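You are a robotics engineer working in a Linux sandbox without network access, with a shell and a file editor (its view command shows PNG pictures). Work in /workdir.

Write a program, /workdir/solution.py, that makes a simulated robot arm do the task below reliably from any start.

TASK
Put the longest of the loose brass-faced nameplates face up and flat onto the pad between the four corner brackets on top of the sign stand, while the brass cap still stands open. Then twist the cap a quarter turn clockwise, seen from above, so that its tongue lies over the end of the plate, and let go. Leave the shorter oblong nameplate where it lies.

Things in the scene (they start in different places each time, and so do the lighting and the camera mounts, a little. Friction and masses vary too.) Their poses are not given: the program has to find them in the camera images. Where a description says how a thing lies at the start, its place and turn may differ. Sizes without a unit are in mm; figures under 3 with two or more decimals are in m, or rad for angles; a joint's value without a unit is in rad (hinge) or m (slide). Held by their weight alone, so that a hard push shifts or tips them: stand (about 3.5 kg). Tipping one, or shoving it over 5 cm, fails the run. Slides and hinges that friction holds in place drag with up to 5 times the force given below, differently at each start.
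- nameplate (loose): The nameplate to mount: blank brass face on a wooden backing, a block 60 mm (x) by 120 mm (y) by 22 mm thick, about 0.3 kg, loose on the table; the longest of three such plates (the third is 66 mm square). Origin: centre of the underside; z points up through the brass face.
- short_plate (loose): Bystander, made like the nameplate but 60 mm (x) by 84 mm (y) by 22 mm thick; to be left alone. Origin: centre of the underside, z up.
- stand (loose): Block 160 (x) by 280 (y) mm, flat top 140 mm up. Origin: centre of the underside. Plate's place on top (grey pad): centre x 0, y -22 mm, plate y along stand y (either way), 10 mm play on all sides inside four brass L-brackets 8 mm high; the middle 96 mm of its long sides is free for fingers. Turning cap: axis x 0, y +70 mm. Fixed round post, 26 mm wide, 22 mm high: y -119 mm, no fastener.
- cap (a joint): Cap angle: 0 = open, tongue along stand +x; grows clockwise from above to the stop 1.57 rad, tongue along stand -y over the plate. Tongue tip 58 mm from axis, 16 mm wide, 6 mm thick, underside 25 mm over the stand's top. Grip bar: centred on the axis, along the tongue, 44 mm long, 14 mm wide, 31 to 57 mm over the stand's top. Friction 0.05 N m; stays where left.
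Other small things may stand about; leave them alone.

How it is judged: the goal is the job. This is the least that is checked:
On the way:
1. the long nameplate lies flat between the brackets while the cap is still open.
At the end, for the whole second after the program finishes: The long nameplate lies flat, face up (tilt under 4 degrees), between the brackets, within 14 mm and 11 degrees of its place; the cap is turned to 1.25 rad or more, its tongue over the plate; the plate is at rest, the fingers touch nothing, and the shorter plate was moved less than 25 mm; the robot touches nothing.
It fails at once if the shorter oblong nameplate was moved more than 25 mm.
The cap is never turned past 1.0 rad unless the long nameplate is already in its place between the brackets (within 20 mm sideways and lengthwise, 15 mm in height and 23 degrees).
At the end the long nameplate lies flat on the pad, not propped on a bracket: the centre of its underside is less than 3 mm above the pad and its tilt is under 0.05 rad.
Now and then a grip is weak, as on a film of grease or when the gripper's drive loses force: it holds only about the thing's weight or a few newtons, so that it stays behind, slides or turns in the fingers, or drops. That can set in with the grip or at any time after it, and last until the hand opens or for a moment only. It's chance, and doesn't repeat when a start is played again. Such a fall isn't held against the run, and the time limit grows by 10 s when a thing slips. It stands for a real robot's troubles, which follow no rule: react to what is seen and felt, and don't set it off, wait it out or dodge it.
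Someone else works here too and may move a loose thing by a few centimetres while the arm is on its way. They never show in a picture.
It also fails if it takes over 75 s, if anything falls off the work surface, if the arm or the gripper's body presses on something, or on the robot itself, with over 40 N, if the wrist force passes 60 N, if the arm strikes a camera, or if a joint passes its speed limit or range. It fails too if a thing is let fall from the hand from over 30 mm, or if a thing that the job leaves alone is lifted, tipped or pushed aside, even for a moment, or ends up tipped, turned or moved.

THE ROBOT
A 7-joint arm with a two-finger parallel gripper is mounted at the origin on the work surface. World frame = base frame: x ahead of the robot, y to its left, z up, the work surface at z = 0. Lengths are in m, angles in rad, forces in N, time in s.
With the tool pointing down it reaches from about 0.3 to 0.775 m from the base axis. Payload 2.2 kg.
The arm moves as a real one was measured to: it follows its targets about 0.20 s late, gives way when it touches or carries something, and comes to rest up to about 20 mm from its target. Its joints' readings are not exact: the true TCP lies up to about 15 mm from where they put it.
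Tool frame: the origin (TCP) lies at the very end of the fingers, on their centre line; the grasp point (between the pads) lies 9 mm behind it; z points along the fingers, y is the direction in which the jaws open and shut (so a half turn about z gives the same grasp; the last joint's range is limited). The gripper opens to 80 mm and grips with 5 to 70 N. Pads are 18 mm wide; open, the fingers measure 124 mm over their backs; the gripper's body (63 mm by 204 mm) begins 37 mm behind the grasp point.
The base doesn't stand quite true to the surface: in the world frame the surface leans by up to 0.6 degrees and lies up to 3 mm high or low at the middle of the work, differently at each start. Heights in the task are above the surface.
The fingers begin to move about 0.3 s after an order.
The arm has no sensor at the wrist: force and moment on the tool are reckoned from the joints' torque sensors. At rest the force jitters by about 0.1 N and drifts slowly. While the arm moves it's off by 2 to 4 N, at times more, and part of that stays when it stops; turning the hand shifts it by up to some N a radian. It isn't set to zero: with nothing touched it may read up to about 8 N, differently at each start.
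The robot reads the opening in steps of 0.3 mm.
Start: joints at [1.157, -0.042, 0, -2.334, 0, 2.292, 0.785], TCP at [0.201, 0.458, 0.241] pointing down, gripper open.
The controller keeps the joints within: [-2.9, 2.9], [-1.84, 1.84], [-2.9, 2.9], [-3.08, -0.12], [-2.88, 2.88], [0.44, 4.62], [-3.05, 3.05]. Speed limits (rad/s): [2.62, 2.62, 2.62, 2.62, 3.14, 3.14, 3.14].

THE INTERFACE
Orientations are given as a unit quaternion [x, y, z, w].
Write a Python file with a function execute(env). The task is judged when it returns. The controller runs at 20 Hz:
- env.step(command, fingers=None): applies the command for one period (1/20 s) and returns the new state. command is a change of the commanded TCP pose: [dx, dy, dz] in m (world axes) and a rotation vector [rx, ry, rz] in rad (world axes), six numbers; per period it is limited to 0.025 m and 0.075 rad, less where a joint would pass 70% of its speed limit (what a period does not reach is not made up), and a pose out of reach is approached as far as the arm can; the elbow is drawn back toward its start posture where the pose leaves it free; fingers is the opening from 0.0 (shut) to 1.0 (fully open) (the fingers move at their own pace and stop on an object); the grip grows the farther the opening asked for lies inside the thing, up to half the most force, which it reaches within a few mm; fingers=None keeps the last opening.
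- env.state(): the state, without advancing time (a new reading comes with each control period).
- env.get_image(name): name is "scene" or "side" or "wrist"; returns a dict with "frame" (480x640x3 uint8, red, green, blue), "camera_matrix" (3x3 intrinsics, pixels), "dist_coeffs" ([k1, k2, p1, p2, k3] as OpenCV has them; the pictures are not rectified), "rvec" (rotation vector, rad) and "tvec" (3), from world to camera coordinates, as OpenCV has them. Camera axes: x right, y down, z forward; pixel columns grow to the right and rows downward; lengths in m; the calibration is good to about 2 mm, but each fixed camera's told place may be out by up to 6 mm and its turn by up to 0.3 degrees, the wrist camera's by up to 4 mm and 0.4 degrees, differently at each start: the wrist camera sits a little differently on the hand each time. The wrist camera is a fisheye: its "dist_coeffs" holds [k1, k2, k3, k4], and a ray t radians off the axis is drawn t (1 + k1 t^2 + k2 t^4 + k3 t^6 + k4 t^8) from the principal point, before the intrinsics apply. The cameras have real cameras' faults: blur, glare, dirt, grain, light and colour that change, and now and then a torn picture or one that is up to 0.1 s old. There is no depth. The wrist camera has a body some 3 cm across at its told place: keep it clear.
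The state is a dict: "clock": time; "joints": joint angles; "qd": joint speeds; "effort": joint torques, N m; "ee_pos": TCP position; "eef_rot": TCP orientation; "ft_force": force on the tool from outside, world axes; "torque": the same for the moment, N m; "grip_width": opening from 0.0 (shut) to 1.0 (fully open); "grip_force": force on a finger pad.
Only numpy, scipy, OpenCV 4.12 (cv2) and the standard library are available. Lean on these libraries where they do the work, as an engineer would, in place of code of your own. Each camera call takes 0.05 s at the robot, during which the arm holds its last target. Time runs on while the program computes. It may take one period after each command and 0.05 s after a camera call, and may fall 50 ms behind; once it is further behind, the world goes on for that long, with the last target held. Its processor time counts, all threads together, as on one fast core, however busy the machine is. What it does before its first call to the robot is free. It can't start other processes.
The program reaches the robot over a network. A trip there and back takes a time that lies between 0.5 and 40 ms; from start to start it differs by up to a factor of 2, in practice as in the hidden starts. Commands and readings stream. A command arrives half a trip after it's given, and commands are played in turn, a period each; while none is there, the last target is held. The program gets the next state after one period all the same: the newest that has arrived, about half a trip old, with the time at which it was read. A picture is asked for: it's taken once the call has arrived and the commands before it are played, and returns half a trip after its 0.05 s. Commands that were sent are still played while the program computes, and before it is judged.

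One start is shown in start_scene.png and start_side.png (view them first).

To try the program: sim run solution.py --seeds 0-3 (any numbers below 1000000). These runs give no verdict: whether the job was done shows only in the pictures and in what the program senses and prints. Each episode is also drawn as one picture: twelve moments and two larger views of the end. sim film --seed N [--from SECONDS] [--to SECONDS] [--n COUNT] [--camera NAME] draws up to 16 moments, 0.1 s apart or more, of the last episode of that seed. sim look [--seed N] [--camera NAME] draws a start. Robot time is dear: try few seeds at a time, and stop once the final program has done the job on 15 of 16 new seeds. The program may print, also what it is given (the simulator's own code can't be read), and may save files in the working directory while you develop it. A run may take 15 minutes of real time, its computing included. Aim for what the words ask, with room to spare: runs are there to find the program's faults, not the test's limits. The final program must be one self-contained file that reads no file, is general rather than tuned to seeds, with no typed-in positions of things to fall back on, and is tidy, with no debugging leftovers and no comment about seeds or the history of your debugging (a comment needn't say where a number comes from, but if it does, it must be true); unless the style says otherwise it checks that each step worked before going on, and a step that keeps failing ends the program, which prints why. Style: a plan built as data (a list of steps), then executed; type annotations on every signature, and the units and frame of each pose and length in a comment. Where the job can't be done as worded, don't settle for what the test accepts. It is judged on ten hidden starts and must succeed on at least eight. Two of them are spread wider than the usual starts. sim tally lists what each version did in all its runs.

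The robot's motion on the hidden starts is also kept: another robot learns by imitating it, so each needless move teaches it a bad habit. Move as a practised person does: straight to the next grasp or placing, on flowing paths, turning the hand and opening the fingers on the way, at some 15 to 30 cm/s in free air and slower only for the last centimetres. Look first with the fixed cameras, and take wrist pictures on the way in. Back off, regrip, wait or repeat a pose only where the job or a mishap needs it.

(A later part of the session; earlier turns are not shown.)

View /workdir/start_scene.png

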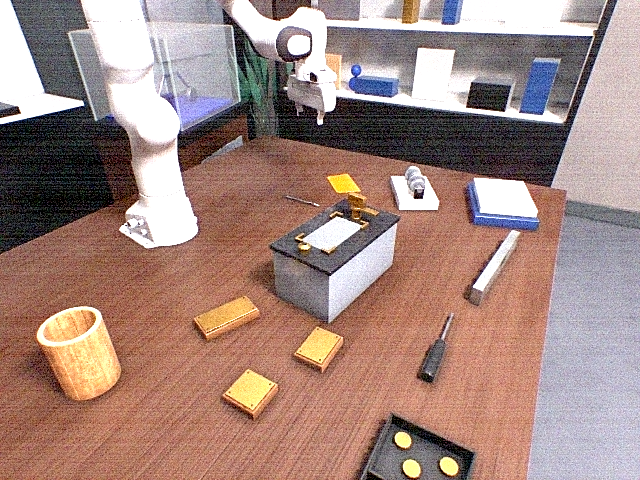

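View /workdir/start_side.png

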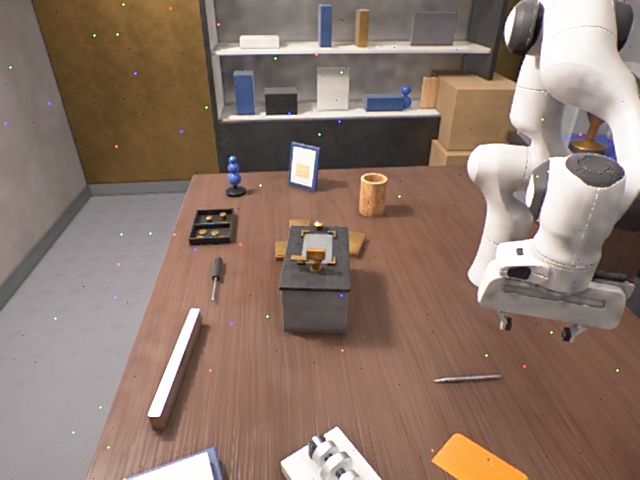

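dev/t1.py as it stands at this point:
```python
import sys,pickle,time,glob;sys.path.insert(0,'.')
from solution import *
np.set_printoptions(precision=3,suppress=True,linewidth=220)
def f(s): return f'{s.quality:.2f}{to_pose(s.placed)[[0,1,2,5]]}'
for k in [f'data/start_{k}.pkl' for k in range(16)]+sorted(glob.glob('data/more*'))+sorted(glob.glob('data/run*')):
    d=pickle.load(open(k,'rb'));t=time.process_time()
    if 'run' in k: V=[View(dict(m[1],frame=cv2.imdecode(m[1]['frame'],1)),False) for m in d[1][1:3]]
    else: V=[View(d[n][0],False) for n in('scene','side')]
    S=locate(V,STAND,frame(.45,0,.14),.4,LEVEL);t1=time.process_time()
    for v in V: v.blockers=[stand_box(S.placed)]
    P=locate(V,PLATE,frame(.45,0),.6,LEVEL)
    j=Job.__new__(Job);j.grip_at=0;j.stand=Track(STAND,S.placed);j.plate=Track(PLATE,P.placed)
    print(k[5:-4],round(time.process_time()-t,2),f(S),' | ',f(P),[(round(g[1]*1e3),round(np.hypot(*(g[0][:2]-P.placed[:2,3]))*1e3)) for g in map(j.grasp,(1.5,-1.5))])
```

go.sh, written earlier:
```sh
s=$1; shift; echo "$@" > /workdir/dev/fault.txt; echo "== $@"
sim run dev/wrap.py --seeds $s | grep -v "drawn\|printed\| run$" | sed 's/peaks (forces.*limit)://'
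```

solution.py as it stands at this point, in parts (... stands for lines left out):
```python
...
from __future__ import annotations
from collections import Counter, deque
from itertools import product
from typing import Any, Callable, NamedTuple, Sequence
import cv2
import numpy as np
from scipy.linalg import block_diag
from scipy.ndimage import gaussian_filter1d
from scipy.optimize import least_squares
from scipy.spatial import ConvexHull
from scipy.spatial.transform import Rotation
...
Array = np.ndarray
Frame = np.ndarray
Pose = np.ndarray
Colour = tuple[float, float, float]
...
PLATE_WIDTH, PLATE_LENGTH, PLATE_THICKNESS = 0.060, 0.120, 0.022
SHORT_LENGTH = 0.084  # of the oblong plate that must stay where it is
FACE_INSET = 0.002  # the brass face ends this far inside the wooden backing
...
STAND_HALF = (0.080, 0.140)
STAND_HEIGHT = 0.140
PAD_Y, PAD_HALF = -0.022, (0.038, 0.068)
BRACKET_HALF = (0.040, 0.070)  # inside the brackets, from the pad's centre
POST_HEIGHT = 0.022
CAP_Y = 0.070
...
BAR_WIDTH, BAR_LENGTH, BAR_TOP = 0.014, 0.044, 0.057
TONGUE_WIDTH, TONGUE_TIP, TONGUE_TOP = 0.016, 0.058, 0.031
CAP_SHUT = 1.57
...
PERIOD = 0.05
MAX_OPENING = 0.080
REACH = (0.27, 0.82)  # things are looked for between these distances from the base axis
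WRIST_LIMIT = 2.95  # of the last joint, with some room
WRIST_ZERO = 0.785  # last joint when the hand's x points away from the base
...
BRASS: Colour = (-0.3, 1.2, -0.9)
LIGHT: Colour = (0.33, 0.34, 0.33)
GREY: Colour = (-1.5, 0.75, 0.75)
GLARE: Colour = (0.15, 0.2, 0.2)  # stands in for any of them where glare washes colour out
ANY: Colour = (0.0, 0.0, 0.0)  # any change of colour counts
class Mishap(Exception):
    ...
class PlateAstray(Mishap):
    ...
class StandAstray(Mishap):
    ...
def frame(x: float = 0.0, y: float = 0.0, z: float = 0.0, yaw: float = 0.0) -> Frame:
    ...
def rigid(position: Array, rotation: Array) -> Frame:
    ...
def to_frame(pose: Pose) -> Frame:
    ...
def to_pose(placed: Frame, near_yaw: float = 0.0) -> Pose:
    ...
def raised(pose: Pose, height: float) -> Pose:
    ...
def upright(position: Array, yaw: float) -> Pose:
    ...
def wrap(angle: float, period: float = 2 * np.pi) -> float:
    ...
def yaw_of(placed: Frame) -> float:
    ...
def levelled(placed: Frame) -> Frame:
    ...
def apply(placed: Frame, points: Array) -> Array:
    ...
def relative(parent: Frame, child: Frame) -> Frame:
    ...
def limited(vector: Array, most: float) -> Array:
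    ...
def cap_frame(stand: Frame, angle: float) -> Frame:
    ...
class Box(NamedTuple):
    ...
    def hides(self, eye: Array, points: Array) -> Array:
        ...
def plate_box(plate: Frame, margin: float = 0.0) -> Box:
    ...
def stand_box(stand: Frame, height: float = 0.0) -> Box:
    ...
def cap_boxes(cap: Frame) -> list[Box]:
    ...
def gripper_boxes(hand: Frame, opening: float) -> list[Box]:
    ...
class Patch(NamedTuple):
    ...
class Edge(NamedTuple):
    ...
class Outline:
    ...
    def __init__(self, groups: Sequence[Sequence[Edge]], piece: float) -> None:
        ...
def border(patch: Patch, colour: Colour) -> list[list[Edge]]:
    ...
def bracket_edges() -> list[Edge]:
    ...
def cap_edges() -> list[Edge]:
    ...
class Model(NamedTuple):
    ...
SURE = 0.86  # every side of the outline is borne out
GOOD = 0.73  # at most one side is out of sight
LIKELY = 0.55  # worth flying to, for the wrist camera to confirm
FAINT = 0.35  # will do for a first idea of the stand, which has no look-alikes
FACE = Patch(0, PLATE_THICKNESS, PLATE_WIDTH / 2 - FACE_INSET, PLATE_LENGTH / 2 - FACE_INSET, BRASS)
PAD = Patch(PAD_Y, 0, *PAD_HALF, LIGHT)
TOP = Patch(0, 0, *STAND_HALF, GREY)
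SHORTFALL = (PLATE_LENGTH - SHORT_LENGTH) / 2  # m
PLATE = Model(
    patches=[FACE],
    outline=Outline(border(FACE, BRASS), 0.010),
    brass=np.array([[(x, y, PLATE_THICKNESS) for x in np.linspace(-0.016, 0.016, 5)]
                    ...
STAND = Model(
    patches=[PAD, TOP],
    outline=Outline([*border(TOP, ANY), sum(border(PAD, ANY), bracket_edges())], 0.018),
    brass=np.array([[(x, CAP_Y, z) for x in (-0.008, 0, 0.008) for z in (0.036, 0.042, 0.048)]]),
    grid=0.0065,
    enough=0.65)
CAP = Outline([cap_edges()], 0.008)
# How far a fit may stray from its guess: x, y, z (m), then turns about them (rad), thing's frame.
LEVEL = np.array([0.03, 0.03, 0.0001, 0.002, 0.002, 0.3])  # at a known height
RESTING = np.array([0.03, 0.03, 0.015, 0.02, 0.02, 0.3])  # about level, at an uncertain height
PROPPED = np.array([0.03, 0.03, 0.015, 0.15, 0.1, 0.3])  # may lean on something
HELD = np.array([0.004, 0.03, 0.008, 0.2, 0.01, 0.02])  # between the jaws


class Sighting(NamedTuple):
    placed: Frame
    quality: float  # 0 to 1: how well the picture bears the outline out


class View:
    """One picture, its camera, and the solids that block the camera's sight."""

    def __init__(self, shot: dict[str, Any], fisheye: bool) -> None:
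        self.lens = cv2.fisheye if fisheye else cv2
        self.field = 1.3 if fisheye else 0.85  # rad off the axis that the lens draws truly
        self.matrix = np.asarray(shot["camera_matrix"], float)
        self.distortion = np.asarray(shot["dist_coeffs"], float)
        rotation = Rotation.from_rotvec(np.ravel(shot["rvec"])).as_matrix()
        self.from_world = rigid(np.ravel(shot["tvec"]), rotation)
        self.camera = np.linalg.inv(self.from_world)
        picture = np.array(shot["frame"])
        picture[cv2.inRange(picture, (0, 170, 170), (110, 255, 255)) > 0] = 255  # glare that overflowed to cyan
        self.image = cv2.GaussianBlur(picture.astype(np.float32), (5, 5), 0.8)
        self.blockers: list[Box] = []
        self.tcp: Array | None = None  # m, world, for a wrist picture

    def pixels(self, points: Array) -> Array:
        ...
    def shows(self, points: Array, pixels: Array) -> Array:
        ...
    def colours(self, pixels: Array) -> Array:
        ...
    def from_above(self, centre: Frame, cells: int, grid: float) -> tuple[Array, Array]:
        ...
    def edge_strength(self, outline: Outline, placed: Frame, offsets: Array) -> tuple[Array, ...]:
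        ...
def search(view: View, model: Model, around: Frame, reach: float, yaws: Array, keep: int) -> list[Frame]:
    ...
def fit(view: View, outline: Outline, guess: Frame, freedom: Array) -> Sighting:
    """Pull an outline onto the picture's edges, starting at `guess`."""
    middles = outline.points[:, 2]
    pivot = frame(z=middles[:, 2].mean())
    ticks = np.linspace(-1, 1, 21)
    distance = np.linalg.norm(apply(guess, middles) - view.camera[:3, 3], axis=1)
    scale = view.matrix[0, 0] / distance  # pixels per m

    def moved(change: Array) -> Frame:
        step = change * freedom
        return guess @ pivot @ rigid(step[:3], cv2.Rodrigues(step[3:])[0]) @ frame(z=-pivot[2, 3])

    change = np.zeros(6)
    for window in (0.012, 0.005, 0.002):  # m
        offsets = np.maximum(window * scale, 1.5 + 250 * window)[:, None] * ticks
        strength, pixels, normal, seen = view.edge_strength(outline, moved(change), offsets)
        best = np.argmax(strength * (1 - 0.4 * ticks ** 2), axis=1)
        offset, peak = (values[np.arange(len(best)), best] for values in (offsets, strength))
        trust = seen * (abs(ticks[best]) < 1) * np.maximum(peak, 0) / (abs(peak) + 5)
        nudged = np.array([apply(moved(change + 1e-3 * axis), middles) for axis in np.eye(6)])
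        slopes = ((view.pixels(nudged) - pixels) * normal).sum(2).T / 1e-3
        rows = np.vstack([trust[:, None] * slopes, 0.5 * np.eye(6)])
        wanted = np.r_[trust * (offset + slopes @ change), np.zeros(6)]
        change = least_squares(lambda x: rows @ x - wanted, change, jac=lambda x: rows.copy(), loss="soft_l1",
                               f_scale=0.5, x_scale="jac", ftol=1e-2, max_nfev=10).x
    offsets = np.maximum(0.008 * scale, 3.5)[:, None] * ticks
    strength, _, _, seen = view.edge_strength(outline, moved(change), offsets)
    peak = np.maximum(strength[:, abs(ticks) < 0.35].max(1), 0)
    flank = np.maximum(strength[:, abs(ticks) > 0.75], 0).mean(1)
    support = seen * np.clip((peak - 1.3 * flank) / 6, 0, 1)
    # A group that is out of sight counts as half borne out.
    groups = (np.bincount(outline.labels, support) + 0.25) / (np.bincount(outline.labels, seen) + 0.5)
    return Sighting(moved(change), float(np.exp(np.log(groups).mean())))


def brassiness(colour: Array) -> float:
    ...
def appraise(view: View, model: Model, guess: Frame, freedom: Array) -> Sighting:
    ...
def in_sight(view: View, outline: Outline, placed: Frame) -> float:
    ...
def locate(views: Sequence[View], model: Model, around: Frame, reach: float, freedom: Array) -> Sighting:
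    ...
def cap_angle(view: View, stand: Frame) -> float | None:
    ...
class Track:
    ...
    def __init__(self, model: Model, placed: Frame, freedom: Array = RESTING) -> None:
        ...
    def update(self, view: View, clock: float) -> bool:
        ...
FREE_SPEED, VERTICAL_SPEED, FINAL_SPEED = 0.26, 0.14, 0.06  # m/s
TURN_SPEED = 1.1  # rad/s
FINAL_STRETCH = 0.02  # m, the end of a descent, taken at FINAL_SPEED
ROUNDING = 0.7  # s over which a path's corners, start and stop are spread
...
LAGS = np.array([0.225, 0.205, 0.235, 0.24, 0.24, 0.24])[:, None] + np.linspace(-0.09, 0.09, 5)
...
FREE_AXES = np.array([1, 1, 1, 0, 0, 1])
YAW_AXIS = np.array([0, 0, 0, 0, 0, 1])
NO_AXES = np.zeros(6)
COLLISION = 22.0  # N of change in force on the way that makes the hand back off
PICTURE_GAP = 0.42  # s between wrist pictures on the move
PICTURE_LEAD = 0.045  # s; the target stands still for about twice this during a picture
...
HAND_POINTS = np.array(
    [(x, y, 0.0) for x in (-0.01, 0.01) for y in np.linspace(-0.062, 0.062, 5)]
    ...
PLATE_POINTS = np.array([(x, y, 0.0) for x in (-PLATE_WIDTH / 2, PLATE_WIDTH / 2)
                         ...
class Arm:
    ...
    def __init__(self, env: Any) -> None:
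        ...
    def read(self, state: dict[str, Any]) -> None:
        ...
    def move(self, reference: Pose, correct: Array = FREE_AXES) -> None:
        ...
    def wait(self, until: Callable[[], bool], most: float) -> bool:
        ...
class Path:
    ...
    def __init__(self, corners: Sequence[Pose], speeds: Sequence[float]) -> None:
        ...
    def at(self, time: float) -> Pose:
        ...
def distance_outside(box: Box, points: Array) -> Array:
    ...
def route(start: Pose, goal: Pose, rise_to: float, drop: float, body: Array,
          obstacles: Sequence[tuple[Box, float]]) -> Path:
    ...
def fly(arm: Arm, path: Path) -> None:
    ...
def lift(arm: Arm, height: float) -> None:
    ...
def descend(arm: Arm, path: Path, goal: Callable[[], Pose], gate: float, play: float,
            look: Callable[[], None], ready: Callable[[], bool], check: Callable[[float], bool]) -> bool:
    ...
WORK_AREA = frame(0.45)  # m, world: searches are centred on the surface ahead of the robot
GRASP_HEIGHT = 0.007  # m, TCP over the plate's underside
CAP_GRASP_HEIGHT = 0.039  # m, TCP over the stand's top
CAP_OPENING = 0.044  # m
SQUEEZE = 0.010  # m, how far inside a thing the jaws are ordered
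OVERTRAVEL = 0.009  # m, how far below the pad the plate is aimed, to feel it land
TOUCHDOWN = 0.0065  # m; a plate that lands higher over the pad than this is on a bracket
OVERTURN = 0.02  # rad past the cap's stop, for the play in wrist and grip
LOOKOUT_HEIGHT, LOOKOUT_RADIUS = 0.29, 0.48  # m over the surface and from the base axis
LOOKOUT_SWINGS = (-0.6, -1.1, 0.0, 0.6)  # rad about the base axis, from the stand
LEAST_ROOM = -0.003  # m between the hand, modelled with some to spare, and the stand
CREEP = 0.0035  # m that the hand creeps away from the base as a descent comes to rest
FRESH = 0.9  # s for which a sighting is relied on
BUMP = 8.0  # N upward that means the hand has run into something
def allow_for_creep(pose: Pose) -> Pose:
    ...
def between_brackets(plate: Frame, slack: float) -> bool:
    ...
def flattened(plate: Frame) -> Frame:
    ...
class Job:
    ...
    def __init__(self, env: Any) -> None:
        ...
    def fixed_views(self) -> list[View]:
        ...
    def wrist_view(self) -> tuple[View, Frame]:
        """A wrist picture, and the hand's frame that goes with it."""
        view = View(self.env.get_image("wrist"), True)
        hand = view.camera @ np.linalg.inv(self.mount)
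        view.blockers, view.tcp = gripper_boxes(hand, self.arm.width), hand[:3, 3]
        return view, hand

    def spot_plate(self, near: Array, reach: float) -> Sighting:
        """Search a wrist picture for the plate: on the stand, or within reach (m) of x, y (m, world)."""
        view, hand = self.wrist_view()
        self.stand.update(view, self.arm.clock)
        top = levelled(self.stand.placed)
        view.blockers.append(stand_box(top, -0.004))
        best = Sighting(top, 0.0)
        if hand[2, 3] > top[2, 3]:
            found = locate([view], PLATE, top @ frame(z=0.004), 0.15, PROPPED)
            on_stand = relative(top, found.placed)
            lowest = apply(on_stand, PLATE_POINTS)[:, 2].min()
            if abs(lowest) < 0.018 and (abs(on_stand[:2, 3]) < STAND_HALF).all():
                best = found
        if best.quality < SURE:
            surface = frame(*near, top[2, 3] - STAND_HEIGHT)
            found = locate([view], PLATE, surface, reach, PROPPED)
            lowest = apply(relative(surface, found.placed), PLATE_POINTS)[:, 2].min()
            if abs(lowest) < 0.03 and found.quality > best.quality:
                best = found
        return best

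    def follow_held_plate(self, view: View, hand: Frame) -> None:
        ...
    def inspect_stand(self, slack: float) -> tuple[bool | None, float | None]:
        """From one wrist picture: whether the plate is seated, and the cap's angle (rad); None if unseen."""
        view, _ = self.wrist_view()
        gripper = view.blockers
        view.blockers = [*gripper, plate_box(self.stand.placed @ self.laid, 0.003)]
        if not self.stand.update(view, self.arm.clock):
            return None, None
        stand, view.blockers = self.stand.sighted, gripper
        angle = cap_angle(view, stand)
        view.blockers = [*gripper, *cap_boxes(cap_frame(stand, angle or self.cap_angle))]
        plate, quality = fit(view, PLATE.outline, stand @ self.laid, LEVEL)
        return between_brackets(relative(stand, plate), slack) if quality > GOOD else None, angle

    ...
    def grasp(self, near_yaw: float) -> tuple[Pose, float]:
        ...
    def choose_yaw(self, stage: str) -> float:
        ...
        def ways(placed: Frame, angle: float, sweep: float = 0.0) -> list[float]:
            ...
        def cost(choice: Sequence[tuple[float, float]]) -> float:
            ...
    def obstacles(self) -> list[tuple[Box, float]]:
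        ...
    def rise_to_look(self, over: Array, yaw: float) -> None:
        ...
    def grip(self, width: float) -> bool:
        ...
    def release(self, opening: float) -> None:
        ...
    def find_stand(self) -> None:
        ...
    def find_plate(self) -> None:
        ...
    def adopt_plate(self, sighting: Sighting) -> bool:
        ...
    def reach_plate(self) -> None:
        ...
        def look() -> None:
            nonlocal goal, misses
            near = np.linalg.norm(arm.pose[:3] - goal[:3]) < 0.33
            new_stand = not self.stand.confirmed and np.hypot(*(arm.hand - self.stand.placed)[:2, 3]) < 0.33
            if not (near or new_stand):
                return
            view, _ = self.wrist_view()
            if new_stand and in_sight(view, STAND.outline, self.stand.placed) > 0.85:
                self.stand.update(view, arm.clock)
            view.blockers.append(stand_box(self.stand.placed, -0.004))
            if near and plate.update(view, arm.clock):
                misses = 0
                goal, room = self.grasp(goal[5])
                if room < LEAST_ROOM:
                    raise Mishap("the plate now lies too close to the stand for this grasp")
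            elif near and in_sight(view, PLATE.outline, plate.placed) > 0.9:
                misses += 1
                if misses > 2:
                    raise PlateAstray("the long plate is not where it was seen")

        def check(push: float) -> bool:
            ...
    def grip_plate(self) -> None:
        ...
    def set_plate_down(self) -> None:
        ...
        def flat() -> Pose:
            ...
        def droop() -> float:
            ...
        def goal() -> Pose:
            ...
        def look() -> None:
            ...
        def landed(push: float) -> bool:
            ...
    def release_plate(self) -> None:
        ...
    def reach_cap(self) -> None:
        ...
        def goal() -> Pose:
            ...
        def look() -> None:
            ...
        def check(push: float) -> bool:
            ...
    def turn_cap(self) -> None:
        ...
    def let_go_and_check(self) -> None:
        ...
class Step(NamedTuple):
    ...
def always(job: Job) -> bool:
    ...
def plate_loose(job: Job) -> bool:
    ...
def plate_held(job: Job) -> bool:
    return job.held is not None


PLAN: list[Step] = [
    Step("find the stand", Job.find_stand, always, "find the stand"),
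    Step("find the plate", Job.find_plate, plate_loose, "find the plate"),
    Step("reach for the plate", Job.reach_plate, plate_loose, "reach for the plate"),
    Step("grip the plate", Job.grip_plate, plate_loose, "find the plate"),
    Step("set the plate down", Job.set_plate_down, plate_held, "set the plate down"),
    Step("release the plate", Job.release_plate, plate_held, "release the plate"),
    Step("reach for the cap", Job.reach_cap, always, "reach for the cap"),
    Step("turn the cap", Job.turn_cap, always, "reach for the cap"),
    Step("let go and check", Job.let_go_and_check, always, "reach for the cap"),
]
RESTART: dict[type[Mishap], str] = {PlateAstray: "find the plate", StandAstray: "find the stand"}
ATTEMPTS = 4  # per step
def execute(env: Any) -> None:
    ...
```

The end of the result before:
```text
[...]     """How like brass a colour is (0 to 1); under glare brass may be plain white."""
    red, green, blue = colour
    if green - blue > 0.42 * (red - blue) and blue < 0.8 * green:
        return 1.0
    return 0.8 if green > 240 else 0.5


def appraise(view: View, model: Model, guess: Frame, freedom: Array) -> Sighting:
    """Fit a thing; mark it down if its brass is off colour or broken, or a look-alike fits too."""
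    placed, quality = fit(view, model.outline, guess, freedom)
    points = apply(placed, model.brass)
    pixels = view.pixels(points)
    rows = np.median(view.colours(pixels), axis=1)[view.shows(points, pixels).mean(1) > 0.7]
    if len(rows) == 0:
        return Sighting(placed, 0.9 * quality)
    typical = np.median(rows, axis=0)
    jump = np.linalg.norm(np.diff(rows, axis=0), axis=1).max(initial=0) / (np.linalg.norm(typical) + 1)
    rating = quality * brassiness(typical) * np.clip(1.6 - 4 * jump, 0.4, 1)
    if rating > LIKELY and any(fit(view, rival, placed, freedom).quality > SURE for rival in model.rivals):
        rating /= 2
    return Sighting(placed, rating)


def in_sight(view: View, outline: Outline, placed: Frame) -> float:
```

```bash
cd /workdir && python3 - <<'E'
s=open('solution.py').read()
def rep(a,b,n=1):
    global s
    assert s.count(a)==n,(a,s.count(a))
    s=s.replace(a,b)
rep('''        self.blockers: list[Box] = []
''','''        # The typical step in brass colour between neighbouring pixels, where there is no edge.
        self.grain = float(np.median(abs((self.image[::4, 2::4] - self.image[::4, ::4]) @ BRASS)))
        self.blockers: list[Box] = []
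''')
rep('''    support = seen * np.clip((peak - 1.3 * flank) / 6, 0, 1)''','''    noise = KG * view.grain * outline.colours.any(1)
    support = seen * np.clip((peak - 1.3 * flank - noise) / 6, 0, 1)''')
rep('class Sighting','KG=1\nclass Sighting')
open('solution.py','w').write(s)
E
cat > dev/gr.py <<'E'
import sys,pickle,glob,os;sys.path.insert(0,'.')
import solution as S
from solution import *
np.set_printoptions(precision=2,suppress=True,linewidth=220)
K=(0,1,1.5,2.5)
def both(v,P,fr):
    o=[]
    for S.KG in K:
        f=fit(v,PLATE.outline,P,fr);o.append((f.quality,max(fit(v,r,f.placed,fr).quality for r in PLATE.rivals)))
    return np.array(o).T
for k in sorted(glob.glob('data/run*'),key=os.path.getmtime):
    log,ims,ev=pickle.load(open(k,'rb'));Q=[];G=[]
    held=[m[3]['plate'] for m in ims if m[2]=='set the plate down']
    if not held: continue
    for n,im,ph,j in ims:
        if n=='wrist' and ph in('reach for the plate','find the plate') and j['clock']<26:
            P=held[-1] if '4178595' in k and j['clock']>7 else held[0]
            v=View(dict(im,frame=cv2.imdecode(im['frame'],1)),True);hand=v.camera@np.linalg.inv(j['mount']);v.blockers=[*gripper_boxes(hand,j['width']),stand_box(j['stand'])]
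            if in_sight(v,PLATE.outline,P)<.7: continue
            q=both(v,levelled(P),PROPPED if 'find' in ph else RESTING)
            if q[0,0]>.75: Q.append(q);G.append(v.grain)
    if Q: Q=np.array(Q);print(k[9:-4],len(Q),round(np.mean(G),1),'min true',Q[:,0].min(0),'mean',Q[:,0].mean(0),'max rival',Q[:,1].max(0))
log,ims,ev=pickle.load(open('data/run_4178595.pkl','rb'))
for n,im,ph,j in ims:
    if n=='wrist' and j and 8.5<j['clock']<23 and (j['clock']<11 or j['clock']>15):
        v=View(dict(im,frame=cv2.imdecode(im['frame'],1)),True);hand=v.camera@np.linalg.inv(j['mount']);v.blockers=[*gripper_boxes(hand,j['width']),stand_box(j['stand'],-.004)]
        o=[]
        for S.KG in K:
            s=locate([v],PLATE,frame(*hand[:2,3]),.45,PROPPED);o.append(f'{s.quality:.2f}{s.placed[:2,3]}')
        print(round(j['clock'],1),*o)
E
OMP_NUM_THREADS=1 python3 dev/gr.py
```

```text
4355651 1 0.5 min true [0.97 0.97 0.97 0.97] mean [0.97 0.97 0.97 0.97] max rival [0.48 0.43 0.43 0.43]
4175252 1 0.6 min true [0.82 0.82 0.82 0.82] mean [0.82 0.82 0.82 0.82] max rival [0.58 0.44 0.43 0.43]
4386653 2 0.5 min true [0.82 0.82 0.82 0.82] mean [0.82 0.82 0.82 0.82] max rival [0.7  0.65 0.61 0.54]
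4292612 2 0.9 min true [0.82 0.82 0.82 0.82] mean [0.9 0.9 0.9 0.9] max rival [0.58 0.46 0.43 0.43]
4320617 3 0.3 min true [0.82 0.82 0.82 0.82] mean [0.91 0.91 0.91 0.91] max rival [0.69 0.67 0.66 0.64]
4098006 3 1.1 min true [0.82 0.82 0.82 0.82] mean [0.87 0.87 0.87 0.87] max rival [0.65 0.49 0.43 0.43]
4527038 3 0.5 min true [0.97 0.97 0.97 0.97] mean [0.97 0.97 0.97 0.97] max rival [0.55 0.47 0.44 0.43]
4640508 7 0.5 min true [0.82 0.82 0.82 0.82] mean [0.95 0.95 0.95 0.95] max rival [0.68 0.61 0.58 0.5 ]
4110465 3 0.5 min true [0.97 0.97 0.97 0.97] mean [0.97 0.97 0.97 0.97] max rival [0.53 0.46 0.44 0.43]
4504857 6 0.5 min true [0.82 0.82 0.82 0.82] mean [0.92 0.92 0.92 0.92] max rival [0.97 0.97 0.97 0.97]
4509396 3 1.5 min true [0.82 0.82 0.82 0.82] mean [0.92 0.92 0.92 0.92] max rival [0.76 0.67 0.62 0.5 ]
4506104 4 0.4 min true [0.82 0.82 0.82 0.82] mean [0.93 0.93 0.93 0.93] max rival [0.8  0.79 0.79 0.77]
4179175 2 0.4 min true [0.82 0.82 0.82 0.82] mean [0.82 0.82 0.82 0.82] max rival [0.57 0.48 0.46 0.43]
4255075 4 0.4 min true [0.82 0.82 0.82 0.82] mean [0.93 0.93 0.93 0.93] max rival [0.68 0.65 0.63 0.6 ]
4218511 2 0.3 min true [0.82 0.82 0.82 0.82] mean [0.87 0.87 0.86 0.86] max rival [0.61 0.56 0.54 0.49]
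4611507 4 0.4 min true [0.82 0.82 0.82 0.82] mean [0.86 0.86 0.86 0.86] max rival [0.61 0.55 0.52 0.45]
4425222 3 0.6 min true [0.82 0.82 0.82 0.82] mean [0.87 0.87 0.87 0.87] max rival [0.58 0.45 0.43 0.43]
3969443 2 0.6 min true [0.82 0.82 0.82 0.82] mean [0.9  0.89 0.89 0.89] max rival [0.74 0.69 0.67 0.62]
4240364 5 0.3 min true [0.82 0.82 0.82 0.82] mean [0.91 0.91 0.91 0.91] max rival [0.53 0.5  0.49 0.46]
4499408 7 0.2 min true [0.82 0.82 0.82 0.82] mean [0.94 0.94 0.94 0.93] max rival [0.71 0.69 0.68 0.67]
4063891 5 0.5 min true [0.82 0.82 0.82 0.82] mean [0.94 0.94 0.94 0.94] max rival [0.73 0.68 0.65 0.58]
4236645 3 0.5 min true [0.81 0.81 0.81 0.81] mean [0.87 0.87 0.87 0.87] max rival [0.53 0.46 0.43 0.43]
4091289 3 0.4 min true [0.97 0.97 0.97 0.97] mean [0.97 0.97 0.97 0.97] max rival [0.65 0.59 0.55 0.49]
4270999 1 0.4 min true [0.95 0.94 0.93 0.92] mean [0.95 0.94 0.93 0.92] max rival [0.52 0.44 0.43 0.43]
4178595 16 5.2 min true [0.95 0.64 0.43 0.23] mean [0.97 0.93 0.89 0.79] max rival [0.96 0.77 0.57 0.48]
8.8 0.82[ 0.63 -0.19] 0.80[ 0.63 -0.19] 0.73[ 0.63 -0.19] 0.40[ 0.63 -0.19]
9.2 0.38[ 0.76 -0.11] 0.70[ 0.76 -0.11] 0.60[ 0.76 -0.11] 0.00[ 0.4 -0.2]
9.6 0.50[ 0.26 -0.21] 0.40[ 0.26 -0.21] 0.34[ 0.26 -0.21] 0.00[ 0.4  -0.21]
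10.0 0.38[ 0.7  -0.12] 0.37[ 0.7  -0.12] 0.35[ 0.7  -0.12] 0.62[ 0.7  -0.12]
10.4 0.33[ 0.41 -0.21] 0.31[ 0.41 -0.21] 0.00[ 0.4  -0.21] 0.00[ 0.4  -0.21]
10.8 0.65[ 0.21 -0.21] 0.53[ 0.21 -0.21] 0.43[ 0.21 -0.21] 0.00[ 0.4  -0.21]
15.1 0.49[ 0.61 -0.19] 0.97[ 0.61 -0.19] 0.97[ 0.61 -0.19] 0.96[ 0.61 -0.19]
16.6 0.79[ 0.2  -0.48] 0.78[ 0.6 -0.2] 0.76[ 0.6 -0.2] 0.68[ 0.6 -0.2]
17.0 0.78[ 0.6 -0.2] 0.77[ 0.6 -0.2] 0.74[ 0.6 -0.2] 0.68[ 0.6 -0.2]
17.4 0.77[ 0.6 -0.2] 0.73[ 0.6 -0.2] 0.71[ 0.6 -0.2] 0.48[ 0.6 -0.2]
17.8 0.42[ 0.59 -0.16] 0.52[ 0.58 -0.21] 0.35[ 0.58 -0.21] 0.33[ 0.58 -0.21]
18.6 0.76[ 0.59 -0.2 ] 0.65[ 0.59 -0.2 ] 0.48[ 0.59 -0.2 ] 0.00[ 0.22 -0.47]
19.5 0.77[ 0.59 -0.21] 0.74[ 0.59 -0.21] 0.71[ 0.59 -0.21] 0.56[ 0.59 -0.21]
21.4 0.97[ 0.61 -0.19] 0.97[ 0.61 -0.19] 0.97[ 0.61 -0.19] 0.97[ 0.61 -0.19]
22.8 0.78[ 0.6 -0.2] 0.78[ 0.6 -0.2] 0.77[ 0.6 -0.2] 0.69[ 0.6 -0.2]
```

```bash
cd /workdir && python3 - <<'E'
s=open('solution.py').read()
def rep(a,b,n=1):
    global s
    assert s.count(a)==n,(a,s.count(a))
    s=s.replace(a,b)
rep('KG=1\n','');rep('KG * view','1.3 * view')
rep('''        self.stand.update(view, self.arm.clock)
        top =''','''        if self.near_stand():
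            self.stand.update(view, self.arm.clock)
        top =''')
rep('''    def spot_plate''','''    def near_stand(self) -> bool:
        """Whether the wrist camera is close enough to measure the stand."""
        return bool(np.hypot(*(self.arm.hand - self.stand.placed)[:2, 3]) < 0.33)

    def spot_plate''')
rep('not self.stand.confirmed and np.hypot(*(arm.hand - self.stand.placed)[:2, 3]) < 0.33','not self.stand.confirmed and self.near_stand()')
open('solution.py','w').write(s)
E
python3 dev/show.py 4178595 30.6 45 70000 | cut -c1-150;  python3 dev/show.py 4178595 0 6 70000 | grep "stand"; OMP_NUM_THREADS=1 python3 dev/t1.py 2>&1 | awk '{print $1,$3,$0}' | sed -E 's/^(\S+) .*\|  ([0-9.]+)\[ *(\S+) +(\S+).*/\1 \2 \3 \4/' | column -c 200
```

```text
30.64 find the stand
31.59    stand q=0.57[ 815.5  118.3  121.1    0.9   -2.7 -173.5]
31.59    stand q=0.56[ 686.4   75.3  144.4    5.1   -1.0 -177.8]
31.59    stand q=0.83[540.7  80.2 146.4   1.3  -1.1  -8.8]
31.59    stand q=0.46[689.8 119.8 141.2   6.0  -2.6  -0.5]
31.59    stand q=0.57[810.9 153.1 121.6  -0.1  -3.6   5.1]
31.59 set the plate down
32.03    plate q=0.81[555.9  56.5 282.1   0.2  -0.5  -9.9]
32.03    stand q=0.83[539.5  79.9 146.0  -0.2  -1.0  -7.9]
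32.42    plate q=0.81[534.0  58.6 219.7  -1.8   0.4  -9.4]
32.42    stand q=0.84[538.6  80.4 142.3  -1.7  -1.5  -8.2]
32.81    plate q=0.81[526.5  58.1 168.8  -1.9   0.9  -9.0]
32.81    stand q=0.77[537.9  81.2 142.9  -2.0  -1.7  -8.2]
33.19    plate q=0.81[527.5  60.0 168.5  -1.6   0.5  -8.7]
33.19    stand q=0.82[537.8  81.3 142.4  -2.4  -1.5  -8.1]
33.73 release the plate
34.12 reach for the cap
34.98    stand q=0.84[536.9  80.6 143.1  -2.1  -1.7  -7.9]
34.98    cap None
34.98    plate q=0.97[533.6  59.6 143.9  -1.3  -1.9  -8.5]
35.37    stand q=0.81[537.1  80.4 144.6  -1.8  -2.3  -7.9]
35.37    cap None
35.37    plate q=0.97[533.5  58.5 145.1  -1.8  -2.3  -8.1]
35.75    stand q=0.97[536.9  79.3 144.7  -1.7  -2.2  -7.8]
35.75    cap 0.0035385438213079512
35.75    plate q=0.97[532.9  56.6 145.0  -1.6  -2.3  -7.8]
36.14    stand q=0.88[537.3  77.5 146.0  -0.6  -2.5  -8.4]
36.14    cap -0.01254053011742965
36.14    plate q=0.97[533.3  55.1 146.0  -0.6  -2.6  -8.4]
36.52    stand q=0.96[537.1  78.0 144.7  -0.9  -2.1  -8.6]
36.52    cap 0.003198575600868232
36.52    plate q=0.96[532.2  53.9 144.9  -0.9  -2.2  -8.1]
37.26 turn the cap
39.66 let go and check
40.91    stand q=0.80[539.3  80.7 144.3  -1.4  -1.1  -8.2]
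40.91    cap 1.565263529687804
40.91    plate q=0.97[534.9  58.0 144.8  -1.4  -1.2  -8.3]
0.00 find the stand
0.00    stand q=0.45[534.1  37.6 140.0   0.0  -0.5 171.8]
0.00    stand q=0.67[539.8  77.1 140.0  -0.1  -0.4  -8.4]
0.00    stand q=0.89[529.7  93.3 139.9  -0.1  -0.3  -8.4]
0.00    stand q=0.20[530.9  15.5 140.0  -0.1  -0.5 171.8]
0.00    stand q=0.41[552.6 331.4 140.0   0.1  -0.0  -1.9]
0.00    stand q=0.68[544.1 106.2 140.0  -1.3  -0.3  -7.8]
0.00    stand q=0.85[530.7 100.3 140.0  -1.3  -0.2  -8.3]
2.88    stand q=0.92[543.4  74.9 143.9  -1.2   0.1  -9.0]
bash: column: command not found
```

```bash
cd /workdir && OMP_NUM_THREADS=1 python3 dev/t1.py 2>&1 | sed -E 's/^(\S+) .*\|  ([0-9.]+)\[ *(\S+) +(\S+).*/\1 \2 \3 \4/' | paste - - - - ; sh dev/go.sh 29 droptable;  sh dev/go.sh 30-33
```

```text
start_0 0.81 0.649 -0.127	start_1 0.77 0.447 -0.227	start_2 0.78 0.696 -0.106	start_3 0.96 0.473 -0.404
start_4 0.91 0.434 -0.056	start_5 0.78 0.479 -0.167	start_6 0.86 0.539 -0.188	start_7 0.97 0.403 -0.471
start_8 0.97 0.554 -0.301	start_9 0.78 0.559 -0.038	start_10 0.78 0.557 -0.136	start_11 0.94 0.544 -0.433
start_12 0.94 0.528 -0.202	start_13 0.97 0.435 -0.099	start_14 0.95 0.586 -0.131	start_15 0.90 0.579 -0.15
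more_3969443 0.96 0.512 -0.271	more_4043328 0.66 0.376 -0.279	more_4055997 0.94 0.544 -0.327	more_4063891 0.97 0.613 -0.194
more_4091289 0.87 0.48 -0.258	more_4161260 0.86 0.408 -0.356	more_4178595 0.97 0.603 -0.242	more_4179175 0.75 0.527 -0.363
more_4218511 0.97 0.548 -0.324	more_4236271 0.80 0.567 -0.305	more_4236645 0.97 0.474 -0.33	more_4240364 0.77 0.573 -0.095
more_4255075 0.89 0.42 -0.094	more_4270999 0.84 0.525 -0.413	more_4275389 0.97 0.61 -0.106	more_4318689 0.93 0.389 -0.203
more_4332001 0.81 0.605 -0.103	more_4397699 0.95 0.542 -0.08	more_4425222 0.92 0.494 -0.201	more_4429034 0.78 0.46 -0.26
more_4499408 0.75 0.516 -0.484	more_4506104 0.97 0.427 -0.14	more_4611507 0.97 0.628 -0.27	more_4623175 0.97 0.641 -0.218
run_3969443 0.89 0.512 -0.271	run_4063891 0.95 0.614 -0.194	run_4091289 0.88 0.48 -0.257	run_4098006 0.93 0.544 -0.433
run_4110465 0.97 0.437 -0.1	run_4175252 0.77 0.433 -0.056	run_4178595 0.97 0.603 -0.242	run_4179175 0.75 0.527 -0.361
run_4218511 0.96 0.548 -0.325	run_4236645 0.80 0.474 -0.331	run_4240364 0.84 0.574 -0.095	run_4255075 0.81 0.42 -0.094
run_4270999 0.83 0.525 -0.414	run_4292612 0.80 0.649 -0.127	run_4320617 0.93 0.528 -0.203	run_4355651 0.71 0.447 -0.227
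run_4386653 0.91 0.403 -0.471	run_4425222 0.88 0.494 -0.2	run_4499408 0.74 0.516 -0.484	run_4504857 0.78 0.579 -0.15
run_4506104 0.93 0.427 -0.139	run_4509396 0.95 0.586 -0.131	run_4527038 0.76 0.559 -0.04	run_4611507 0.96 0.628 -0.27
run_4640508 0.77 0.556 -0.135			
== droptable
seed 29: ran (23.8 s, 0.33 s of it while the program computed)
   {'wrist_N': 9.57, 'joint_speed': 0.42}
    6.7 s, set the plate down: the plate slipped out of the jaws
    Done at 22.3 s: plate between the brackets, cap at 1.57 rad.
    rel [-0.6 -1.2 -0. ] last [-0.6 -1.2 -0.1]
    err [ 1.5  1.  -0.3] worst2.2 slow5 [ 0.2 -0.2  1.5] worst6.7 slow8 [ 2.3 -0.3 -1. ] worst2.3 slow7
    log 4178595 0.0 0.0 0.0 5.0 5.3 6.7 7.3 11.3 11.6 15.2 15.6 18.7 21.1
== 
seed 30: ran (16.23 s, 0.17 s of it while the program computed)
   {'wrist_N': 12.78, 'joint_speed': 0.5}
    Done at 14.8 s: plate between the brackets, cap at 1.56 rad.
    rel [-0.7  0.4 -0.6] last [-0.8  1.1 -0.9]
    err [ 1.4 -0.9 -0.2] worst2.5 slow0 [ 0.2 -0.1 -2.1] worst3.3 slow0 [3.5 2.3 0.6] worst4.2 slow6
    log 4318689 0.0 0.0 0.0 4.6 4.9 7.8 8.2 11.3 13.6
seed 31: ran (17.56 s, 0.13 s of it while the program computed)
   {'wrist_N': 12.3, 'joint_speed': 0.48}; upsets: ['nameplate was moved 18 mm at 3.6 s']
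    Done at 16.1 s: plate between the brackets, cap at 1.57 rad.
    rel [-1.5 -2.3 -0.1] last [-1.3 -1.2  0.1]
    err [ 5.9 -0.3  0.2] worst6.2 slow1 [-0.9 -1.1  2.7] worst3.9 slow7 [ 3.  -1.5 -0. ] worst3.4 slow10
    log 4055997 0.0 0.0 0.0 5.0 5.3 8.8 9.2 12.5 14.9
seed 32: ran (17.23 s, 0.26 s of it while the program computed)
   {'wrist_N': 16.26, 'joint_speed': 0.49}
    Done at 15.8 s: plate between the brackets, cap at 1.56 rad.
    rel [ 1.3 -0.4 -0.5] last [ 1.3 -0.6 -0.8]
    err [2.  0.8 2.5] worst2.8 slow1 [ 1.1 -0.5  2. ] worst5.4 slow4 [3.7 0.4 0.2] worst4.1 slow7
    log 4332001 0.0 0.0 0.0 4.8 5.1 8.6 9.0 12.2 14.6
seed 33: ran (17.66 s, 0.33 s of it while the program computed)
   {'wrist_N': 16.09, 'joint_speed': 0.56}; upsets: ['nameplate was moved 18 mm at 3.6 s']
    Done at 16.2 s: plate between the brackets, cap at 1.56 rad.
    rel [-0.5 -0.1 -0.4] last [-0.6 -0.4 -0.3]
    err [ 3.9 -1.7  2.8] worst6.8 slow0 [-0.2  0.7  2.4] worst3.3 slow7 [3.7 1.2 1. ] worst3.9 slow8
    log 4429034 0.0 0.0 0.0 5.2 5.6 9.1 9.5 12.7 15.0
```

```bash
cd /workdir && python3 dev/show.py 4429034 0 17 4 | grep "v=" | cut -c1-140; python3 -m pyflakes solution.py 2>&1 | head; awk 'length>120{print FILENAME": "FNR}' solution.py; python3 - <<'E'
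import ast,re
s=open('/workdir/solution.py').read();t=ast.parse(s)
for n in ast.walk(t):
    if isinstance(n,ast.FunctionDef):
        if n.returns is None or any(a.annotation is None and a.arg!='self' for a in n.args.args): print('unannotated',n.name)
names={n.id for n in ast.walk(t) if isinstance(n,ast.Name)}|{n.name for n in ast.walk(t) if isinstance(n,(ast.FunctionDef,ast.ClassDef))}|{n.attr for n in ast.walk(t) if isinstance(n,ast.Attribute) and isinstance(n.ctx,ast.Store)}|{a.name for n in ast.walk(t) if isinstance(n,ast.ImportFrom) for a in n.names}
print([n for n in names if len(re.findall(r'\b'+n+r'\b',s))==1])
E
```

```text
0.62 reach for th [200.0 455.4 236.9  -0.5   0.2  66.3] v=0.00 e[0.0 0.0 0.0 0.0] b[0.0 0.0 0.0] F[0.5 0.3 4.0] Mz=0.02 w=80.1 g=0
0.82 reach for th [200.1 454.2 235.9  -0.6   0.3  66.2] v=0.03 e[-0.0  1.4 -0.1 -0.0] b[ 0.0  0.4 -0.0] F[-0.7  0.4  3.5] Mz=-0.00 w=80.1 g=
1.02 reach for th [206.0 439.1 230.4  -1.4   0.7  66.7] v=0.14 e[-1.3  9.7 -5.0 -0.5] b[-0.8  5.6 -2.7] F[-1.7  0.7  3.3] Mz=-0.04 w=80.1 g=
1.23 reach for th [227.4 395.5 229.9  -1.9   1.1  68.3] v=0.31 e[ 2.9 14.3 -6.5 -0.5] b[ 0.6 13.2 -6.3] F[0.5 1.8 3.4] Mz=0.07 w=80.1 g=0
1.43 reach for th [249.5 339.2 234.9  -1.5   1.0  69.9] v=0.29 e[ 9.6  6.8 -1.3 -0.8] b[ 6.3 16.6 -6.7] F[ 0.6 -0.1  4.0] Mz=0.01 w=80.1 g=0
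1.72 reach for th [266.8 262.1 236.4  -0.9   0.9  72.9] v=0.21 e[ 3.8 -4.1  2.5 -0.3] b[ 9.4 14.7 -5.1] F[ 1.4 -1.3  3.9] Mz=0.04 w=80.1 g=0
2.02 reach for th [294.2 193.1 233.7  -0.8   0.6  76.6] v=0.31 e[-4.2 -2.1  2.6  0.3] b[ 7.2 11.8 -3.7] F[-0.7 -1.1  4.4] Mz=0.00 w=80.1 g=0
2.22 reach for th [312.4 156.2 233.1  -0.3   0.6  77.9] v=0.16 e[-4.1 -3.2  1.5 -0.3] b[ 5.3  9.0 -3.0] F[-1.9  2.5  4.5] Mz=0.02 w=80.1 g=0
2.52 reach for th [340.9  76.4 227.6  -0.1   1.0  80.6] v=0.22 e[-5.2 -0.4 -2.3  0.1] b[ 2.2  9.5 -3.9] F[ 0.3 -2.3  3.6] Mz=0.01 w=80.1 g=0
2.81 reach for th [358.2   8.3 230.0   0.5   0.4  84.0] v=0.31 e[-5.6  4.7 -1.9  0.5] b[-0.0  8.3 -4.8] F[ 0.2 -0.8  3.0] Mz=0.01 w=80.1 g=0
3.01 reach for th [368.1 -35.0 233.1   1.2   0.0  85.3] v=0.17 e[-6.4  3.5  4.5 -0.2] b[-3.8 10.4 -2.0] F[-1.8  2.5  3.6] Mz=0.03 w=80.1 g=0
3.30 reach for th [ 393.1 -110.0  218.8    1.3   -0.1   88.3] v=0.24 e[-8.8  3.9  7.4  0.4] b[-9.0 13.4  2.4] F[ 0.3 -1.9  3.1] Mz=0.02 w=80
3.60 reach for th [ 418.5 -160.0  176.4    4.0   -1.1   89.9] v=0.29 e[-6.3  6.9  7.5  0.2] b[-11.6  13.4   4.5] F[-0.4 -1.9  3.7] Mz=-0.04 
3.80 reach for th [ 433.7 -192.4  148.4    1.8   -0.2   91.1] v=0.19 e[-4.1  8.7  6.9 -0.4] b[-14.5  18.8   9.8] F[-0.8  1.0  5.6] Mz=-0.02 
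4.10 reach for th [ 461.8 -258.2   95.5    0.6    0.2   93.0] v=0.27 e[ 2.2  2.6 14.3  0.0] b[-12.2  22.1  17.4] F[-0.1 -1.9  2.4] Mz=0.00 w
4.39 reach for th [ 478.0 -267.7   42.8    0.2    1.5   94.1] v=0.18 e[-0.4 -8.6 -1.7  0.2] b[-13.5  15.6  14.3] F[-0.2 -1.3  4.5] Mz=-0.05 
4.59 reach for th [ 484.4 -264.1   31.9    0.2    1.7   94.7] v=0.03 e[  2.1  -3.9 -12.5   1.5] b[-12.5  13.4   7.4] F[-0.3 -0.3  4.1] Mz=-0
4.88 reach for th [ 488.3 -261.2   27.9    0.8    0.8   93.8] v=0.02 e[ 6.8 -1.1 -3.7  0.5] b[-8.3 12.6  4.1] F[-0.4 -1.0  4.3] Mz=-0.04 w=8
5.08 reach for th [ 486.9 -261.7   20.3    0.9    0.6   93.6] v=0.06 e[ 6.4 -1.5  2.5  0.1] b[-5.3 11.8  6.1] F[-0.1  0.2  4.9] Mz=0.01 w=80
5.28 grip the pla [ 482.9 -262.0    9.3    0.8    0.8   93.5] v=0.05 e[ 2.9 -1.8  1.6 -0.0] b[-3.8 10.8  6.9] F[-0.3 -0.5  2.7] Mz=-0.02 w=8
5.48 grip the pla [ 483.7 -261.9    6.2    0.5    0.6   93.6] v=0.02 e[ 2.1 -1.7 -1.3  0.0] b[-3.8 10.8  6.9] F[1.9 1.7 6.3] Mz=0.06 w=68.3 
5.68 set the plat [ 485.0 -261.7    6.1    0.3    0.5   93.6] v=0.00 e[ 4.3 -1.5 -1.5  0.1] b[-2.5 10.4  6.5] F[-0.4  1.0  6.4] Mz=0.02 w=59
5.88 set the plat [ 485.1 -261.8    6.2    0.4    0.6   93.7] v=0.00 e[ 4.3 -1.6 -1.9  0.1] b[-0.1  9.5  5.5] F[1.3 0.7 2.8] Mz=0.03 w=59.4 
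6.08 set the plat [ 482.0 -262.4    9.2    0.0    1.1   93.6] v=0.04 e[ 2.3 -2.8 -8.7  0.1] b[1.2 8.1 1.3] F[-1.2 -1.3 -0.8] Mz=-0.02 w=59.4
6.28 set the plat [ 484.0 -254.9   37.1   -0.3    0.8   93.1] v=0.21 e[  2.6  -7.9 -17.0  -0.0] b[ 2.1  3.8 -8.2] F[-1.0 -1.1  0.8] Mz=0.01 
6.48 set the plat [ 488.3 -228.5   87.3   -0.2    0.7   92.2] v=0.32 e[ 8.3 -9.5 -7.3 -0.0] b[  6.7  -1.6 -11.7] F[-0.5 -1.7  0.9] Mz=-0.02 
6.68 set the plat [ 485.9 -185.4  139.5   -0.1    0.7   91.1] v=0.32 e[10.1 -1.3  4.2  0.1] b[12.1 -2.6 -8.9] F[ 0.7 -0.5  1.3] Mz=-0.04 w=5
6.88 set the plat [ 474.5 -148.3  174.5    0.3    0.8   89.5] v=0.24 e[1.6 4.9 7.2 0.0] b[12.7  0.6 -5.0] F[-0.6 -0.6  1.2] Mz=-0.01 w=59.4 
7.08 set the plat [ 467.0 -105.5  193.1    0.6    0.7   87.7] v=0.23 e[-5.4  1.8  3.2 -0.2] b[ 9.4  1.0 -3.9] F[ 0.4 -1.8  1.5] Mz=-0.07 w=5
7.38 set the plat [464.2 -28.7 197.5   0.6   0.8  84.8] v=0.27 e[-6.4  1.9  0.7 -0.1] b[ 6.2  2.0 -3.5] F[ 0.6 -0.2  1.0] Mz=-0.05 w=59.4 g=
7.58 set the plat [463.0  10.5 198.8   0.4   0.9  83.5] v=0.15 e[-4.2  4.1 -2.6  0.6] b[ 3.7  5.6 -5.3] F[ 1.1 -2.8  0.1] Mz=-0.02 w=59.4 g=
7.88 set the plat [456.1  67.0 196.7  -0.0   1.2  81.4] v=0.11 e[-6.4  0.6  3.3  0.3] b[ 0.3  5.2 -4.1] F[1.1 1.6 0.9] Mz=-0.02 w=59.4 g=35
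8.18 set the plat [455.7  71.2 173.5  -0.0   1.5  80.5] v=0.11 e[-8.7  2.7  8.8  0.0] b[-4.5  7.7  0.8] F[ 0.2 -0.8  0.6] Mz=-0.03 w=59.4 g=
8.38 set the plat [456.4  70.4 161.0  -0.0   1.8  80.3] v=0.04 e[-7.6  0.7 -0.6 -0.2] b[-9.2  8.0  0.9] F[-0.1 -0.3  2.2] Mz=-0.00 w=59.4 g=
8.67 set the plat [461.5  69.0 161.0   0.1   1.5  80.1] v=0.02 e[-3.3  0.7 -1.6 -0.7] b[-11.6   8.4  -0.6] F[ 0.4 -1.1  1.3] Mz=-0.04 w=59.4
8.87 set the plat [462.9  68.8 158.5   0.1   1.4  80.0] v=0.04 e[-1.2  0.7  1.5 -0.8] b[-11.9   8.8   0.2] F[-0.3 -1.6  0.9] Mz=-0.05 w=59.4
9.07 set the plat [463.7  68.7 146.9   0.1   1.5  80.0] v=0.06 e[-0.3  0.7  3.1 -0.8] b[-12.1   9.2   2.1] F[-1.7 -0.4  4.2] Mz=0.04 w=59.4 
9.27 release the  [465.8  68.8 145.6   0.2   1.1  80.3] v=0.00 e[ 1.6  0.8  6.5 -0.6] b[-12.0   9.4   2.7] F[-1.3  0.2  6.5] Mz=0.05 w=59.4 
9.47 release the  [466.3  68.6 145.5   0.2   0.9  80.5] v=0.00 e[ 2.4  0.6  8.8 -0.4] b[-12.0   9.4   2.7] F[-0.8  0.4  4.4] Mz=0.02 w=59.6 
9.67 reach for th [465.5  69.1 145.7   0.2   0.9  80.6] v=0.00 e[ 1.6  0.9  8.9 -0.3] b[-11.1   9.8   7.2] F[-9.2  0.8 14.0] Mz=-0.02 w=75.8
9.87 reach for th [465.3  69.2 145.8   0.2   0.9  80.6] v=0.00 e[ 1.4  1.2  7.8 -0.2] b[-10.5  10.5  10.8] F[-8.0  0.9 11.4] Mz=-0.01 w=79.8
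10.07 reach for th [467.7  68.5 148.0   0.2   0.7  80.5] v=0.04 e[ 2.3  0.6 -3.1 -0.1] b[-9.5 10.9  9.4] F[ 0.2 -0.4  2.5] Mz=0.03 w=80.1 g=
10.27 reach for th [473.0  68.5 166.3   0.2   0.6  77.5] v=0.12 e[  7.4  -3.4 -15.5   0.7] b[-5.4  9.0  0.3] F[-0.1  0.9  3.7] Mz=0.06 w=80.
10.57 reach for th [472.9  84.8 203.3   0.2   0.2  63.0] v=0.13 e[ 5.6 -6.6 -2.5  0.9] b[-1.3  4.6 -3.0] F[0.3 0.1 4.6] Mz=-0.04 w=80.1 g=0
10.77 reach for th [471.1  97.9 213.6   0.1   0.1  52.6] v=0.09 e[ 0.7 -2.4  2.4  3.1] b[-1.0  3.8 -1.1] F[ 0.3 -0.3  3.7] Mz=0.02 w=80.1 g=
11.07 reach for th [473.4 118.4 223.7   0.1  -0.0  34.4] v=0.04 e[-2.7  0.4  0.8  9.2] b[-2.6  3.6 -0.9] F[ 0.3 -0.0  4.1] Mz=0.04 w=68.3 g=
11.36 reach for th [475.7 136.1 230.0   0.1  -0.3  14.1] v=0.08 e[-3.5 -3.0  3.6  8.9] b[-4.5  2.2  0.9] F[-0.0  0.2  3.4] Mz=-0.05 w=44.6 g
11.56 reach for th [477.6 146.0 228.6   0.2  -0.2   2.6] v=0.06 e[-3.4 -1.0  3.5  8.7] b[-6.4  2.0  2.8] F[ 1.8 -1.0  5.1] Mz=0.07 w=43.9 g=
11.85 reach for th [477.9 155.4 213.7   0.0   1.2 -12.9] v=0.04 e[-4.7  0.5  1.8  2.2] b[-9.3  2.0  4.2] F[-0.1  0.2  3.9] Mz=-0.01 w=43.9 g
12.14 reach for th [481.3 155.7 208.8   0.1   1.3 -14.2] v=0.01 e[-1.4  2.8 -0.7 -0.4] b[-10.4   3.6   3.5] F[ 1.1 -0.5  3.6] Mz=0.05 w=43.9
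12.34 reach for th [483.5 155.0 205.5   0.2   1.2 -14.4] v=0.04 e[ 0.5  1.9  1.0 -0.9] b[-10.2   4.6   3.9] F[ 0.0 -1.0  4.7] Mz=0.00 w=43.9
12.54 reach for th [485.8 154.7 192.8   0.3   1.3 -14.6] v=0.07 e[ 2.7  1.2  3.7 -0.9] b[-8.6  5.3  6.2] F[ 2.0 -0.7  4.5] Mz=0.07 w=43.9 g=
12.74 turn the cap [486.3 154.8 182.0   0.2   1.5 -14.5] v=0.04 e[ 3.7  1.3 -0.0 -0.9] b[-6.7  5.9  5.8] F[1.0 0.1 5.4] Mz=0.03 w=41.2 g=0
12.94 turn the cap [485.4 155.1 179.3   0.2   1.6 -14.4] v=0.00 e[ 2.7  1.5 -1.9 -0.8] b[-6.7  5.9  5.8] F[1.3 0.3 5.2] Mz=0.05 w=22.7 g=0
13.14 turn the cap [485.7 156.1 179.3   0.1   1.4 -14.2] v=0.00 e[ 2.9  2.6 -1.8 -0.6] b[-6.7  5.9  5.8] F[0.6 0.5 6.8] Mz=-0.04 w=13.7 g=35
13.34 turn the cap [485.7 156.0 179.3   0.1   1.4 -14.2] v=0.00 e[ 2.9  2.5 -1.8 -0.5] b[-6.7  5.9  5.8] F[0.2 0.9 7.8] Mz=-0.04 w=13.7 g=35
13.54 turn the cap [485.7 156.0 179.3   0.0   1.4 -17.1] v=0.00 e[ 3.1  1.7 -1.8  0.4] b[-6.7  5.9  5.8] F[-2.7 -0.5  7.7] Mz=0.21 w=13.7 g=
13.74 turn the cap [485.5 155.5 179.3  -0.0   1.4 -26.4] v=0.00 e[ 3.3  0.5 -1.8  0.6] b[-6.7  5.9  5.8] F[-1.6 -2.1  7.5] Mz=0.26 w=13.7 g=
13.94 turn the cap [485.1 155.0 179.3  -0.1   1.4 -38.6] v=0.00 e[ 3.5 -0.7 -1.8  0.8] b[-6.7  5.9  5.8] F[-2.4 -1.6  7.7] Mz=0.22 w=13.7 g=
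14.14 turn the cap [484.6 154.4 179.3  -0.2   1.4 -51.5] v=0.00 e[ 3.5 -1.6 -1.8  0.7] b[-6.7  5.9  5.8] F[-3.3 -3.0  9.3] Mz=0.23 w=13.7 g=
14.34 turn the cap [484.0 154.0 179.3  -0.3   1.4 -64.4] v=0.00 e[ 3.4 -2.6 -1.8  0.3] b[-6.7  5.9  5.8] F[-2.6 -2.9  7.0] Mz=0.21 w=14.0 g=
14.54 turn the cap [483.3 153.7 179.3  -0.3   1.4 -77.1] v=0.00 e[ 3.2 -3.2 -1.9  0.1] b[-6.7  5.9  5.8] F[-3.1 -2.6  7.5] Mz=0.19 w=14.0 g=
14.74 turn the cap [482.6 153.7 179.3  -0.4   1.4 -89.1] v=0.00 e[ 2.9 -3.6 -1.8  0.2] b[-6.7  5.9  5.8] F[-2.6 -4.0  6.7] Mz=0.22 w=14.0 g=
14.94 turn the cap [482.1 153.7 179.3  -0.4   1.4 -97.0] v=0.00 e[ 2.8 -3.8 -1.8  0.6] b[-6.7  5.9  5.8] F[-2.2 -5.1  7.4] Mz=0.24 w=14.0 g=
15.14 let go and c [482.0 153.7 179.3  -0.4   1.4 -99.6] v=0.00 e[ 3.0 -4.0 -1.8  0.5] b[-6.7  5.9  5.8] F[-2.1 -3.0  7.7] Mz=0.47 w=14.0 g=
15.34 let go and c [482.3 153.8 179.4  -0.4   1.3 -99.9] v=0.00 e[ 3.5 -4.0 -1.8  0.4] b[-6.7  5.9  5.8] F[-0.7 -3.6  5.9] Mz=0.16 w=14.2 g=
15.54 let go and c [ 481.7  155.6  179.3   -0.4    1.3 -100.8] v=0.01 e[ 3.2 -2.9 -1.8 -0.5] b[-5.0  4.3  4.9] F[ 1.7 -1.3  4.7] Mz=0.04 w=3
15.74 let go and c [ 481.2  157.7  179.6   -0.4    1.3 -100.8] v=0.01 e[ 2.5 -0.7 -3.0 -0.6] b[-3.9  4.2  3.6] F[ 0.6 -1.6  4.1] Mz=0.06 w=4
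15.94 let go and c [ 482.3  159.2  190.8   -0.2    0.7 -100.7] v=0.10 e[ 3.3  1.1 -8.4 -0.5] b[-2.2  4.8 -0.9] F[ 1.0 -0.7  3.1] Mz=0.02 w=4
16.14 let go and c [ 482.7  159.4  224.0   -0.1    0.5 -100.7] v=0.19 e[ 4.1  1.6 -7.6 -0.4] b[-0.2  5.7 -5.0] F[ 1.0 -1.3  3.7] Mz=0.05 w=4
['enumerate', 'slice', 'execute', 'Exception', 'annotations']
```

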